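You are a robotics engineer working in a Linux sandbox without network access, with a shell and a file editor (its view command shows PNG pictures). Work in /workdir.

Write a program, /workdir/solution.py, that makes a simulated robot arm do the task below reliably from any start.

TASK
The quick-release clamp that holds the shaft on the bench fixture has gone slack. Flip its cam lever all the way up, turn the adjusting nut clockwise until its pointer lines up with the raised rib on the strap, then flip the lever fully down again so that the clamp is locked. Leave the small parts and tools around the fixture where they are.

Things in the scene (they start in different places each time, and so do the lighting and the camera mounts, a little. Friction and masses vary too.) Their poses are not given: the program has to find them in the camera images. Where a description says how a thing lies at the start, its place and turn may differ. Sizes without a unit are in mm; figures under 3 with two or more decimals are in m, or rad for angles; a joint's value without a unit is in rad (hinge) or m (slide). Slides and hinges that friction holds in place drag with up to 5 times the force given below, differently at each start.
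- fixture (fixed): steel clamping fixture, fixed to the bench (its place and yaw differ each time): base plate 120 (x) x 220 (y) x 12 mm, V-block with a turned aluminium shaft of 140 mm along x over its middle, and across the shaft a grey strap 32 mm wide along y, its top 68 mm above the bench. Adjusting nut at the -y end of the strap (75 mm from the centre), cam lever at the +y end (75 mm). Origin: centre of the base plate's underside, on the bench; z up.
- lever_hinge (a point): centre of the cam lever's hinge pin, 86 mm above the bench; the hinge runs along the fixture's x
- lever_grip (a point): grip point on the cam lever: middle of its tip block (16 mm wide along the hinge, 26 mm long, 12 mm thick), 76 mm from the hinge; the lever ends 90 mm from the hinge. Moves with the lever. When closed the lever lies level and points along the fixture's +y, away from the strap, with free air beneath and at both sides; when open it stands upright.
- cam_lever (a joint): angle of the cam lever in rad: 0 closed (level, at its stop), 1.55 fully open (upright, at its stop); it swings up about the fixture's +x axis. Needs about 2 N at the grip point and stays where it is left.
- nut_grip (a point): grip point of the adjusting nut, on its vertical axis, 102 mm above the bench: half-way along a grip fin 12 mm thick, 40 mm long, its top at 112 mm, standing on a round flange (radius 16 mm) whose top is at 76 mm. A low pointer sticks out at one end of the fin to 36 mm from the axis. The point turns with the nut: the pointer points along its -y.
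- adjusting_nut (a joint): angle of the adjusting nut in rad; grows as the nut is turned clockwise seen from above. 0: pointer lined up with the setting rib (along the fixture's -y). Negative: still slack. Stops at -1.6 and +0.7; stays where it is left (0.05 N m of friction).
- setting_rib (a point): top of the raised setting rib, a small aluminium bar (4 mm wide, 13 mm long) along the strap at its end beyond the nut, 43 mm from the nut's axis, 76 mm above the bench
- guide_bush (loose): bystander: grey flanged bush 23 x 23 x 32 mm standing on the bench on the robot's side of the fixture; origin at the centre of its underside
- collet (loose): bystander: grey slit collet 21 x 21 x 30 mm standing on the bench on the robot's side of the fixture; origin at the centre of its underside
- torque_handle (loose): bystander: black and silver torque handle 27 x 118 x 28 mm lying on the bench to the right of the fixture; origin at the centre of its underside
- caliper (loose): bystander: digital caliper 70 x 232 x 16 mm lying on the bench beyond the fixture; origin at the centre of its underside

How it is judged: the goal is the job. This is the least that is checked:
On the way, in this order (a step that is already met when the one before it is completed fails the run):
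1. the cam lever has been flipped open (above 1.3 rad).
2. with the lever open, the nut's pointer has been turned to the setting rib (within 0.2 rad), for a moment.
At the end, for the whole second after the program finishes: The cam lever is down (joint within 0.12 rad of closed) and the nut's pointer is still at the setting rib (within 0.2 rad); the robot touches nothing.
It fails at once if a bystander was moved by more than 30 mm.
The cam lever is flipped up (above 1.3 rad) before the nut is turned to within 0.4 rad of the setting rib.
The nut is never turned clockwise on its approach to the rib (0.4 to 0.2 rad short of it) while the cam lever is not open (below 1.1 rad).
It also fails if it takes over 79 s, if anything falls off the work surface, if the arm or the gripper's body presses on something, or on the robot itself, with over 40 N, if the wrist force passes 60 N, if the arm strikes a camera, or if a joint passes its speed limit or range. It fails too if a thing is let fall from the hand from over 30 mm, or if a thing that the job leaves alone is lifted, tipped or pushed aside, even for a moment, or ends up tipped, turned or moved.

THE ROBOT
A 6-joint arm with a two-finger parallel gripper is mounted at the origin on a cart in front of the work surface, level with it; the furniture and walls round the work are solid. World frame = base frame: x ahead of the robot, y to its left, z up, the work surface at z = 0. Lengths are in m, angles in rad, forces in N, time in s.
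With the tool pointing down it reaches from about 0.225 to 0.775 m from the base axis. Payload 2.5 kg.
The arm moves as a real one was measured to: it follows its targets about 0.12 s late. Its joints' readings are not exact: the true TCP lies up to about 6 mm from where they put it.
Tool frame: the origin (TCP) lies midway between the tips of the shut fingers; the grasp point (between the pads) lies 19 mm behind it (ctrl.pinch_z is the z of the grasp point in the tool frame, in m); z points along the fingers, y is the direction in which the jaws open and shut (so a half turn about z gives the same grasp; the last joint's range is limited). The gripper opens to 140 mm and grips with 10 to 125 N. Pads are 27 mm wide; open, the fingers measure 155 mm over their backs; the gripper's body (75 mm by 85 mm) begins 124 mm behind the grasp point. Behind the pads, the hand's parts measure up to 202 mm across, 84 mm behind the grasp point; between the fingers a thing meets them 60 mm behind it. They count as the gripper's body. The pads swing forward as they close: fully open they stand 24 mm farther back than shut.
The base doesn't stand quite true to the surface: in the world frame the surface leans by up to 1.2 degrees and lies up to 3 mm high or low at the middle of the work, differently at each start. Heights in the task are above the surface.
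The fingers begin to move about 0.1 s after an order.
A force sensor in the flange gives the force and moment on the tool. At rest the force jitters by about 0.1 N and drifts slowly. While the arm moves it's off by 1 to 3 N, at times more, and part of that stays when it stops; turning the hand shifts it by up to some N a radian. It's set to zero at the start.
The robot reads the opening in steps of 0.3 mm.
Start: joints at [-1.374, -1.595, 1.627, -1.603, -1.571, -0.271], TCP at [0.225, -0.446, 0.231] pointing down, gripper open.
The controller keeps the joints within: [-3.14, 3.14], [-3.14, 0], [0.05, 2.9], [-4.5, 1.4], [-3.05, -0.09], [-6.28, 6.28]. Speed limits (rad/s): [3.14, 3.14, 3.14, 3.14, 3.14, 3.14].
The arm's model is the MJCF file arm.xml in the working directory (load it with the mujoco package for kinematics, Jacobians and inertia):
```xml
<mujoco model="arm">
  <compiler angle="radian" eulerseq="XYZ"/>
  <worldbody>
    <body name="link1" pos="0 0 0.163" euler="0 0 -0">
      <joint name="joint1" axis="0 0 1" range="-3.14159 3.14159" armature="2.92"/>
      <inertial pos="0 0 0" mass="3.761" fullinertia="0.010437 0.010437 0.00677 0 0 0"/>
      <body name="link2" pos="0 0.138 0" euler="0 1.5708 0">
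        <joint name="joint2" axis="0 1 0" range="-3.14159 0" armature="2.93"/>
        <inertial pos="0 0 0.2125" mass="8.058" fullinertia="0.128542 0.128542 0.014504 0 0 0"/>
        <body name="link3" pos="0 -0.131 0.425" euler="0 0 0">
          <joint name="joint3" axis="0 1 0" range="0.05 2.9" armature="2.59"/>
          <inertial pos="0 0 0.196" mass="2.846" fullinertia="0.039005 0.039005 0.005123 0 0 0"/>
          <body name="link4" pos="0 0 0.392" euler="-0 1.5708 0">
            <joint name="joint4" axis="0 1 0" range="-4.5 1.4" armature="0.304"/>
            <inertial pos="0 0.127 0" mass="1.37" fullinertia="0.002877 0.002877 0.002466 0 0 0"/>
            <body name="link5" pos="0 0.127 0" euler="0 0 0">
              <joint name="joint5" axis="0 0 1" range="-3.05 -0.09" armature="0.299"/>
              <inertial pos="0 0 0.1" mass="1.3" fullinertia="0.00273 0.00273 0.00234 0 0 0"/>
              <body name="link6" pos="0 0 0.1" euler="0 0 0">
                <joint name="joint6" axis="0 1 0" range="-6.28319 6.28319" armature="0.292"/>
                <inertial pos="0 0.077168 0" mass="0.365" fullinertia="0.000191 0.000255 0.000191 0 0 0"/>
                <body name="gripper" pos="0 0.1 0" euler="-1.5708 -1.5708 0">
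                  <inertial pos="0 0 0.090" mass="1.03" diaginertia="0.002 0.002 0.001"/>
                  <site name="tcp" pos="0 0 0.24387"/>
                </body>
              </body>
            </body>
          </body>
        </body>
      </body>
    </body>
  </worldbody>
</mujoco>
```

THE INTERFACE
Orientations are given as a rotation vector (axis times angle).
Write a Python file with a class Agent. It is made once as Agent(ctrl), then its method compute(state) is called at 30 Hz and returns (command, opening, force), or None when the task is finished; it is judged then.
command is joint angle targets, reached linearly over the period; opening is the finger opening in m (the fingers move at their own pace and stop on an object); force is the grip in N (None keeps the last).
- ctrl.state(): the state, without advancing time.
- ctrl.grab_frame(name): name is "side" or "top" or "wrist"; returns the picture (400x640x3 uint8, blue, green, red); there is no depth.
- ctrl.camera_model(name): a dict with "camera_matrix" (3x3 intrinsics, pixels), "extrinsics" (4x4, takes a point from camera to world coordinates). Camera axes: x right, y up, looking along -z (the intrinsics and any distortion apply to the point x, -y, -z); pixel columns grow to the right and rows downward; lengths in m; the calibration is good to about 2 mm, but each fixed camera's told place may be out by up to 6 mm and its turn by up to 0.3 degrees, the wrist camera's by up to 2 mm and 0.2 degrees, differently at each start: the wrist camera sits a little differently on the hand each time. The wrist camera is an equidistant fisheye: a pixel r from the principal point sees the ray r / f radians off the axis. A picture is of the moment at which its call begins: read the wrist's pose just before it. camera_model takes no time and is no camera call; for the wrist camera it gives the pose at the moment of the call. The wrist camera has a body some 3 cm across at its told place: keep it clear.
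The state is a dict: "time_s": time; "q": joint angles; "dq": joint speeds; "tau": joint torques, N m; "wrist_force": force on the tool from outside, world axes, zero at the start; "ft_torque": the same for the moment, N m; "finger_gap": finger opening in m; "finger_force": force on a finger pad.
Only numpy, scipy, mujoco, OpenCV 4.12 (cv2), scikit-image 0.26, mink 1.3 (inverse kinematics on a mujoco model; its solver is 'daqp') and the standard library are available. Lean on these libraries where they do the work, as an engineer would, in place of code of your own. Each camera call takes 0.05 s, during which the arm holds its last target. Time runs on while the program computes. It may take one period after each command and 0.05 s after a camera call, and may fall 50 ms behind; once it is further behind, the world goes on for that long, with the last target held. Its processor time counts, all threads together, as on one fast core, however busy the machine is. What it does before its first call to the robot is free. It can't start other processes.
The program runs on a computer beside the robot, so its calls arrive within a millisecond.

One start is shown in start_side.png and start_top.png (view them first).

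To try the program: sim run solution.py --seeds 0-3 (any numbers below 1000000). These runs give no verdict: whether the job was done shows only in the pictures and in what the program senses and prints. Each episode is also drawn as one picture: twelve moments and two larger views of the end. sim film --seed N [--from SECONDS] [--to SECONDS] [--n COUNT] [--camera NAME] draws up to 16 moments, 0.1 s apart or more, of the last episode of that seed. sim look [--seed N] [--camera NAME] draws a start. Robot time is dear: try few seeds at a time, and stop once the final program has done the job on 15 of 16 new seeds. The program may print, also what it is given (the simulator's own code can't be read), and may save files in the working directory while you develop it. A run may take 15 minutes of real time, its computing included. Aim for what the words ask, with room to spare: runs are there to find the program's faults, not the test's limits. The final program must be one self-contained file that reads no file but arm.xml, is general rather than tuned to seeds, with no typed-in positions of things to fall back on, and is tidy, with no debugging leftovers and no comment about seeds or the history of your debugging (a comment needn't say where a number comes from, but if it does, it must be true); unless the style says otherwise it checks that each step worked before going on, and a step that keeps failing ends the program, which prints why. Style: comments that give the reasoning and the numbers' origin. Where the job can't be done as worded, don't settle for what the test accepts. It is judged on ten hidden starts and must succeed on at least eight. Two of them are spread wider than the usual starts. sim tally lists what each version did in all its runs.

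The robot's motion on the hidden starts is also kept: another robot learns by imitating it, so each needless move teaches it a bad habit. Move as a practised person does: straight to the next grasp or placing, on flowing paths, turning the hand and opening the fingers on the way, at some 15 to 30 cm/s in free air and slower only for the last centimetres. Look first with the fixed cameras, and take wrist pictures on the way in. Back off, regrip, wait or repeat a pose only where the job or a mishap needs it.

View /workdir/start_side.png

View /workdir/start_top.png

```bash
cd /workdir; ls -la; sim --help; sim run --help; sim look --help; sim film --help; nproc; python -V
```

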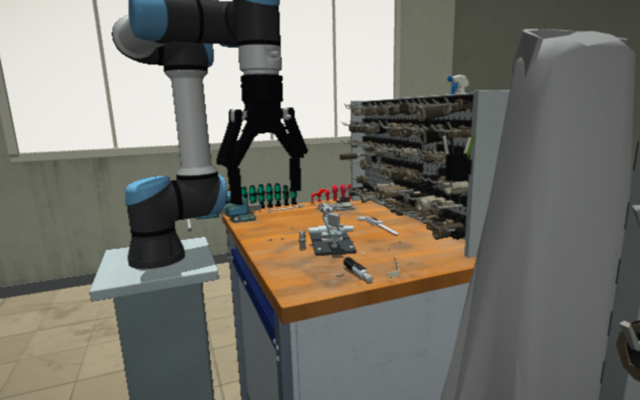

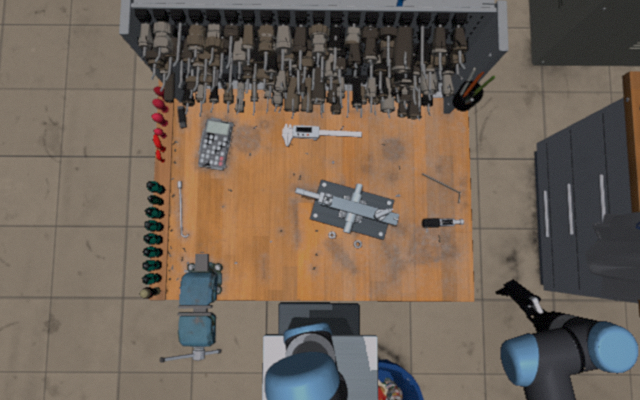

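```text
total 680
drwxr-xr-x  3 agent agent   4096 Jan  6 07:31 .
drwxr-xr-x 23 root  root    4096 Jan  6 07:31 ..
-rw-r--r--  1 agent agent   1910 Jan  1  1970 arm.xml
drwxr-xr-x  2 agent agent   4096 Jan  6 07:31 pics
-rw-r--r--  1 agent agent 293421 Jan  1  1970 start_side.png
-rw-r--r--  1 agent agent 382612 Jan  1  1970 start_top.png
usage: sim [-h] {run,look,film,tally} ...

positional arguments:
  {run,look,film,tally}

options:
  -h, --help            show this help message and exit
usage: sim run [-h] [--seeds SEEDS] [--film] program

positional arguments:
  program

options:
  -h, --help     show this help message and exit
  --seeds SEEDS
  --film
usage: sim look [-h] [--seed SEED] [--camera CAMERA]

options:
  -h, --help       show this help message and exit
  --seed SEED
  --camera CAMERA
usage: sim film [-h] [--seed SEED] [--from START] [--to STOP] [--n N]
                [--camera CAMERA]

options:
  -h, --help       show this help message and exit
  --seed SEED
  --from START
  --to STOP
  --n N
  --camera CAMERA
4
Python 3.13.15
```

```bash
cd /workdir; mkdir -p dev data; cat > dev/probe0.py <<'E'
import numpy as np, cv2, pickle, time
class Agent:
    def __init__(s, ctrl):
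        s.c=ctrl
    def compute(s, st):
        c=s.c
        d={n:(c.camera_model(n), c.grab_frame(n)) for n in ('top','side','wrist')}
        d['st']=st
        np.set_printoptions(precision=4,suppress=True)
        print(c.pinch_z,st,[a for a in dir(c) if a[0]!='_'])
        for n in ('top','side','wrist'): print(n,d[n][0])
        pickle.dump(d,open('data/p0_%d.pkl'%(time.time()*1000),'wb'))
        return None
E
sim run dev/probe0.py --seeds 0-7 | head -120; ls data pics; sim tally
```

```text
seed 0: ran (1.45 s)
  peaks (forces smoothed over 0.04 s; joint_speed as a share of its limit): {'wrist_N': 0.02, 'joint_speed': 0.0}
  printed:
    -0.0188 {'time_s': 0.0, 'q': array([-1.3743, -1.5945,  1.6272, -1.6035, -1.5708, -0.2713]), 'dq': array([ 0.0011, -0.0012, -0.0037, -0.0009, -0.0031,  0.    ]), 'tau': array([ -0.2092, -22.2928, -23.7287,  -2.6608,  -0.005 ,   0.0024]), 'wrist_force': array([0., 0., 0.]), 'ft_torque': array([-0.    , -0.0006,  0.0004]), 'finger_force': 0.0, 'finger_gap': 0.13992} ['Unreachable', 'camera_model', 'grab_frame', 'pinch_z', 'state']
    top {'camera_matrix': array([[486.0559,   0.    , 317.7607],
           [  0.    , 486.0559, 200.3265],
           [  0.    ,   0.    ,   1.    ]]), 'extrinsics': array([[ 0.0026,  0.9916, -0.1293,  0.3728],
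           [-1.    ,  0.0014, -0.0094,  0.0027],
           [-0.0091,  0.1293,  0.9916,  1.3939],
           [ 0.    ,  0.    ,  0.    ,  1.    ]])}
    side {'camera_matrix': array([[396.7119,   0.    , 325.7398],
           [  0.    , 396.7119, 204.5518],
           [  0.    ,   0.    ,   1.    ]]), 'extrinsics': array([[ 0.9223,  0.1083, -0.3709,  0.0401],
           [-0.3854,  0.1891, -0.9032, -1.1964],
           [-0.0277,  0.976 ,  0.2161,  0.3757],
           [ 0.    ,  0.    ,  0.    ,  1.    ]])}
    wrist {'camera_matrix': array([[309.7069,   0.    , 318.5687],
           [  0.    , 309.7069, 201.2209],
           [  0.    ,   0.    ,   1.    ]]), 'extrinsics': array([[-0.8928,  0.4402,  0.0962,  0.2759],
           [-0.4505, -0.8723, -0.1899, -0.499 ],
           [ 0.0003, -0.2129,  0.9771,  0.4539],
           [ 0.    ,  0.    ,  0.    ,  1.    ]])}
seed 1: ran (1.45 s)
  peaks (forces smoothed over 0.04 s; joint_speed as a share of its limit): {'wrist_N': 0.04, 'joint_speed': 0.0}
  printed:
    -0.0188 {'time_s': 0.0, 'q': array([-1.3743, -1.5945,  1.6272, -1.6035, -1.5708, -0.2713]), 'dq': array([-0.    ,  0.0003, -0.0022,  0.    ,  0.0039,  0.0028]), 'tau': array([  0.3536, -22.6739, -23.6995,  -2.6427,   0.0365,   0.0055]), 'wrist_force': array([0., 0., 0.]), 'ft_torque': array([0.0074, 0.0049, 0.0028]), 'finger_force': 0.0, 'finger_gap': 0.13992} ['Unreachable', 'camera_model', 'grab_frame', 'pinch_z', 'state']
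    top {'camera_matrix': array([[486.0559,   0.    , 317.7607],
           [  0.    , 486.0559, 200.3265],
           [  0.    ,   0.    ,   1.    ]]), 'extrinsics': array([[-0.0191,  0.9959, -0.0887,  0.3951],
           [-0.9998, -0.0185,  0.0077,  0.009 ],
           [ 0.0061,  0.0888,  0.996 ,  1.3889],
           [ 0.    ,  0.    ,  0.    ,  1.    ]])}
    side {'camera_matrix': array([[396.7119,   0.    , 325.7398],
           [  0.    , 396.7119, 204.5518],
           [  0.    ,   0.    ,   1.    ]]), 'extrinsics': array([[ 0.9265,  0.1228, -0.3558,  0.0645],
           [-0.3755,  0.237 , -0.896 , -1.1867],
           [-0.0257,  0.9637,  0.2657,  0.4183],
           [ 0.    ,  0.    ,  0.    ,  1.    ]])}
    wrist {'camera_matrix': array([[309.7069,   0.    , 318.5687],
           [  0.    , 309.7069, 201.2209],
           [  0.    ,   0.    ,   1.    ]]), 'extrinsics': array([[-0.8928,  0.4402,  0.0962,  0.2759],
           [-0.4505, -0.8723, -0.1899, -0.4989],
           [ 0.0003, -0.2129,  0.9771,  0.4539],
           [ 0.    ,  0.    ,  0.    ,  1.    ]])}
seed 2: ran (1.45 s)
  peaks (forces smoothed over 0.04 s; joint_speed as a share of its limit): {'wrist_N': 0.02, 'joint_speed': 0.0}
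  printed:
    -0.0188 {'time_s': 0.0, 'q': array([-1.3743, -1.5945,  1.6272, -1.6035, -1.5708, -0.2713]), 'dq': array([-0.0011, -0.0015,  0.0019,  0.0017,  0.0021, -0.0025]), 'tau': array([ -0.3396, -22.2227, -23.7333,  -2.6644,  -0.0128,  -0.0043]), 'wrist_force': array([0., 0., 0.]), 'ft_torque': array([-0.0001,  0.0011,  0.0008]), 'finger_force': 0.0, 'finger_gap': 0.13992} ['Unreachable', 'camera_model', 'grab_frame', 'pinch_z', 'state']
    top {'camera_matrix': array([[486.0559,   0.    , 317.7607],
           [  0.    , 486.0559, 200.3265],
           [  0.    ,   0.    ,   1.    ]]), 'extrinsics': array([[-0.0292,  0.9912, -0.1294,  0.3534],
           [-0.9994, -0.0316, -0.0165, -0.0196],
           [-0.0205,  0.1289,  0.9914,  1.4141],
           [ 0.    ,  0.    ,  0.    ,  1.    ]])}
    side {'camera_matrix': array([[396.7119,   0.    , 325.7398],
           [  0.    , 396.7119, 204.5518],
           [  0.    ,   0.    ,   1.    ]]), 'extrinsics': array([[ 0.9279,  0.097 , -0.36  ,  0.0613],
           [-0.3723,  0.1887, -0.9087, -1.1977],
           [-0.0202,  0.9772,  0.2112,  0.3856],
           [ 0.    ,  0.    ,  0.    ,  1.    ]])}
    wrist {'camera_matrix': array([[309.7069,   0.    , 318.5687],
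           [  0.    , 309.7069, 201.2209],
           [  0.    ,   0.    ,   1.    ]]), 'extrinsics': array([[-0.8928,  0.4402,  0.0962,  0.2759],
           [-0.4505, -0.8723, -0.1899, -0.4989],
           [ 0.0003, -0.2129,  0.9771,  0.4539],
           [ 0.    ,  0.    ,  0.    ,  1.    ]])}
seed 3: ran (1.45 s)
  peaks (forces smoothed over 0.04 s; joint_speed as a share of its limit): {'wrist_N': 0.04, 'joint_speed': 0.0}
  printed:
    -0.0188 {'time_s': 0.0, 'q': array([-1.3743, -1.5945,  1.6272, -1.6035, -1.5708, -0.2713]), 'dq': array([-0.0016,  0.0016,  0.001 ,  0.002 , -0.0002, -0.0014]), 'tau': array([ -0.4888, -22.7097, -23.7009,  -2.6359,  -0.0376,  -0.0008]), 'wrist_force': array([0., 0., 0.]), 'ft_torque': array([-0.0058,  0.0009,  0.0044]), 'finger_force': 0.0, 'finger_gap': 0.13992} ['Unreachable', 'camera_model', 'grab_frame', 'pinch_z', 'state']
    top {'camera_matrix': array([[486.0559,   0.    , 317.7607],
           [  0.    , 486.0559, 200.3265],
           [  0.    ,   0.    ,   1.    ]]), 'extrinsics': array([[-0.0123,  0.9911, -0.1323,  0.3457],
           [-0.9999, -0.0135, -0.0083, -0.0085],
           [-0.01  ,  0.1322,  0.9912,  1.4046],
           [ 0.    ,  0.    ,  0.    ,  1.    ]])}
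    side {'camera_matrix': array([[396.7119,   0.    , 325.7398],
           [  0.    , 396.7119, 204.5518],
           [  0.    ,   0.    ,   1.    ]]), 'extrinsics': array([[ 0.9255,  0.0467, -0.3758,  0.0319],
           [-0.376 ,  0.2321, -0.8971, -1.197 ],
           [ 0.0454,  0.9716,  0.2324,  0.382 ],
           [ 0.    ,  0.    ,  0.    ,  1.    ]])}
    wrist {'camera_matrix': array([[309.7069,   0.    , 318.5687],
           [  0.    , 309.7069, 201.2209],
           [  0.    ,   0.    ,   1.    ]]), 'extrinsics': array([[-0.8928,  0.4402,  0.0962,  0.2759],
           [-0.4505, -0.8723, -0.1899, -0.499 ],
           [ 0.0003, -0.2129,  0.9771,  0.4539],
           [ 0.    ,  0.    ,  0.    ,  1.    ]])}
seed 4: ran (1.45 s)
  peaks (forces smoothed over 0.04 s; joint_speed as a share of its limit): {'wrist_N': 0.02, 'joint_speed': 0.0}
  printed:
    -0.0188 {'time_s': 0.0, 'q': array([-1.3743, -1.5945,  1.6272, -1.6035, -1.5708, -0.2713]), 'dq': array([-0.    ,  0.0009, -0.001 , -0.0013, -0.0013,  0.0009]), 'tau': array([  0.3091, -22.828 , -23.6964,  -2.6354,   0.0171,  -0.0033]), 'wrist_force': array([0., 0., 0.]), 'ft_torque': array([ 0.001 , -0.0019,  0.009 ]), 'finger_force': 0.0, 'finger_gap': 0.13992} ['Unreachable', 'camera_model', 'grab_frame', 'pinch_z', 'state']
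    top {'camera_matrix': array([[486.0559,   0.    , 317.7607],
           [  0.    , 486.0559, 200.3265],
           [  0.    ,   0.    ,   1.    ]]), 'extrinsics': array([[-0.0327,  0.9923, -0.1199,  0.3906],
           [-0.9994, -0.0314,  0.0124,  0.0106],
           [ 0.0086,  0.1202,  0.9927,  1.3879],
           [ 0.    ,  0.    ,  0.    ,  1.    ]])}
    side {'camera_matrix': array([[396.7119,   0.    , 325.7398],
           [  0.    , 396.7119, 204.5518],
           [  0.    ,   0.    ,   1.    ]]), 'extrinsics': array([[ 0.9233,  0.0836, -0.375 ,  0.0515],
           [-0.384 ,  0.2296, -0.8943, -1.1845],
           [ 0.0114,  0.9697,  0.2441,  0.4227],
           [ 0.    ,  0.    ,  0.    ,  1.    ]])}
    wrist {'camera_matrix': array([[309.7069,   0.    , 318.5687],
           [  0.    , 309.7069, 201.2209],
           [  0.    ,   0.    ,   1.    ]]), 'extrinsics': array([[-0.8928,  0.4402,  0.0962,  0.2759],
           [-0.4505, -0.8723, -0.1899, -0.4989],
           [ 0.0003, -0.2129,  0.9771,  0.4539],
           [ 0.    ,  0.    ,  0.    ,  1.    ]])}
seed 5: ran (1.45 s)
  peaks (forces smoothed over 0.04 s; joint_speed as a share of its limit): {'wrist_N': 0.02, 'joint_speed': 0.0}
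  printed:
    -0.0188 {'time_s': 0.0, 'q': array([-1.3743, -1.5945,  1.6272, -1.6035, -1.5708, -0.2713]), 'dq': array([ 0.0009,  0.0038, -0.0017, -0.0031,  0.0008, -0.0004]), 'tau': array([ -0.3352, -22.0657, -23.7505,  -2.6666,  -0.0137,   0.0027]), 'wrist_force': array([0., 0., 0.]), 'ft_torque': array([-0.0087, -0.0031, -0.0007]), 'finger_force': 0.0, 'finger_gap': 0.13992} ['Unreachable', 'camera_model', 'grab_frame', 'pinch_z', 'state']
    top {'camera_matrix': array([[486.0559,   0.    , 317.7607],
           [  0.    , 486.0559, 200.3265],
           [  0.    ,   0.    ,   1.    ]]), 'extrinsics': array([[-0.0198,  0.9904, -0.1369,  0.3492],
           [-0.9997, -0.0217, -0.0129, -0.0184],
           [-0.0157,  0.1366,  0.9905,  1.4123],
           [ 0.    ,  0.    ,  0.    ,  1.    ]])}
data:
p0_1799220720093.pkl
p0_1799220720183.pkl
p0_1799220720248.pkl
p0_1799220720260.pkl
p0_1799220727005.pkl
p0_1799220727129.pkl
p0_1799220727147.pkl
p0_1799220727720.pkl

pics:
version 1, dev/probe0.py: 7 runs, on seeds 0-6; peak wrist force 0 N, highest fall 0 mm, largest shift of a thing to be left alone 0 mm
The program as it stands hasn't run.
```

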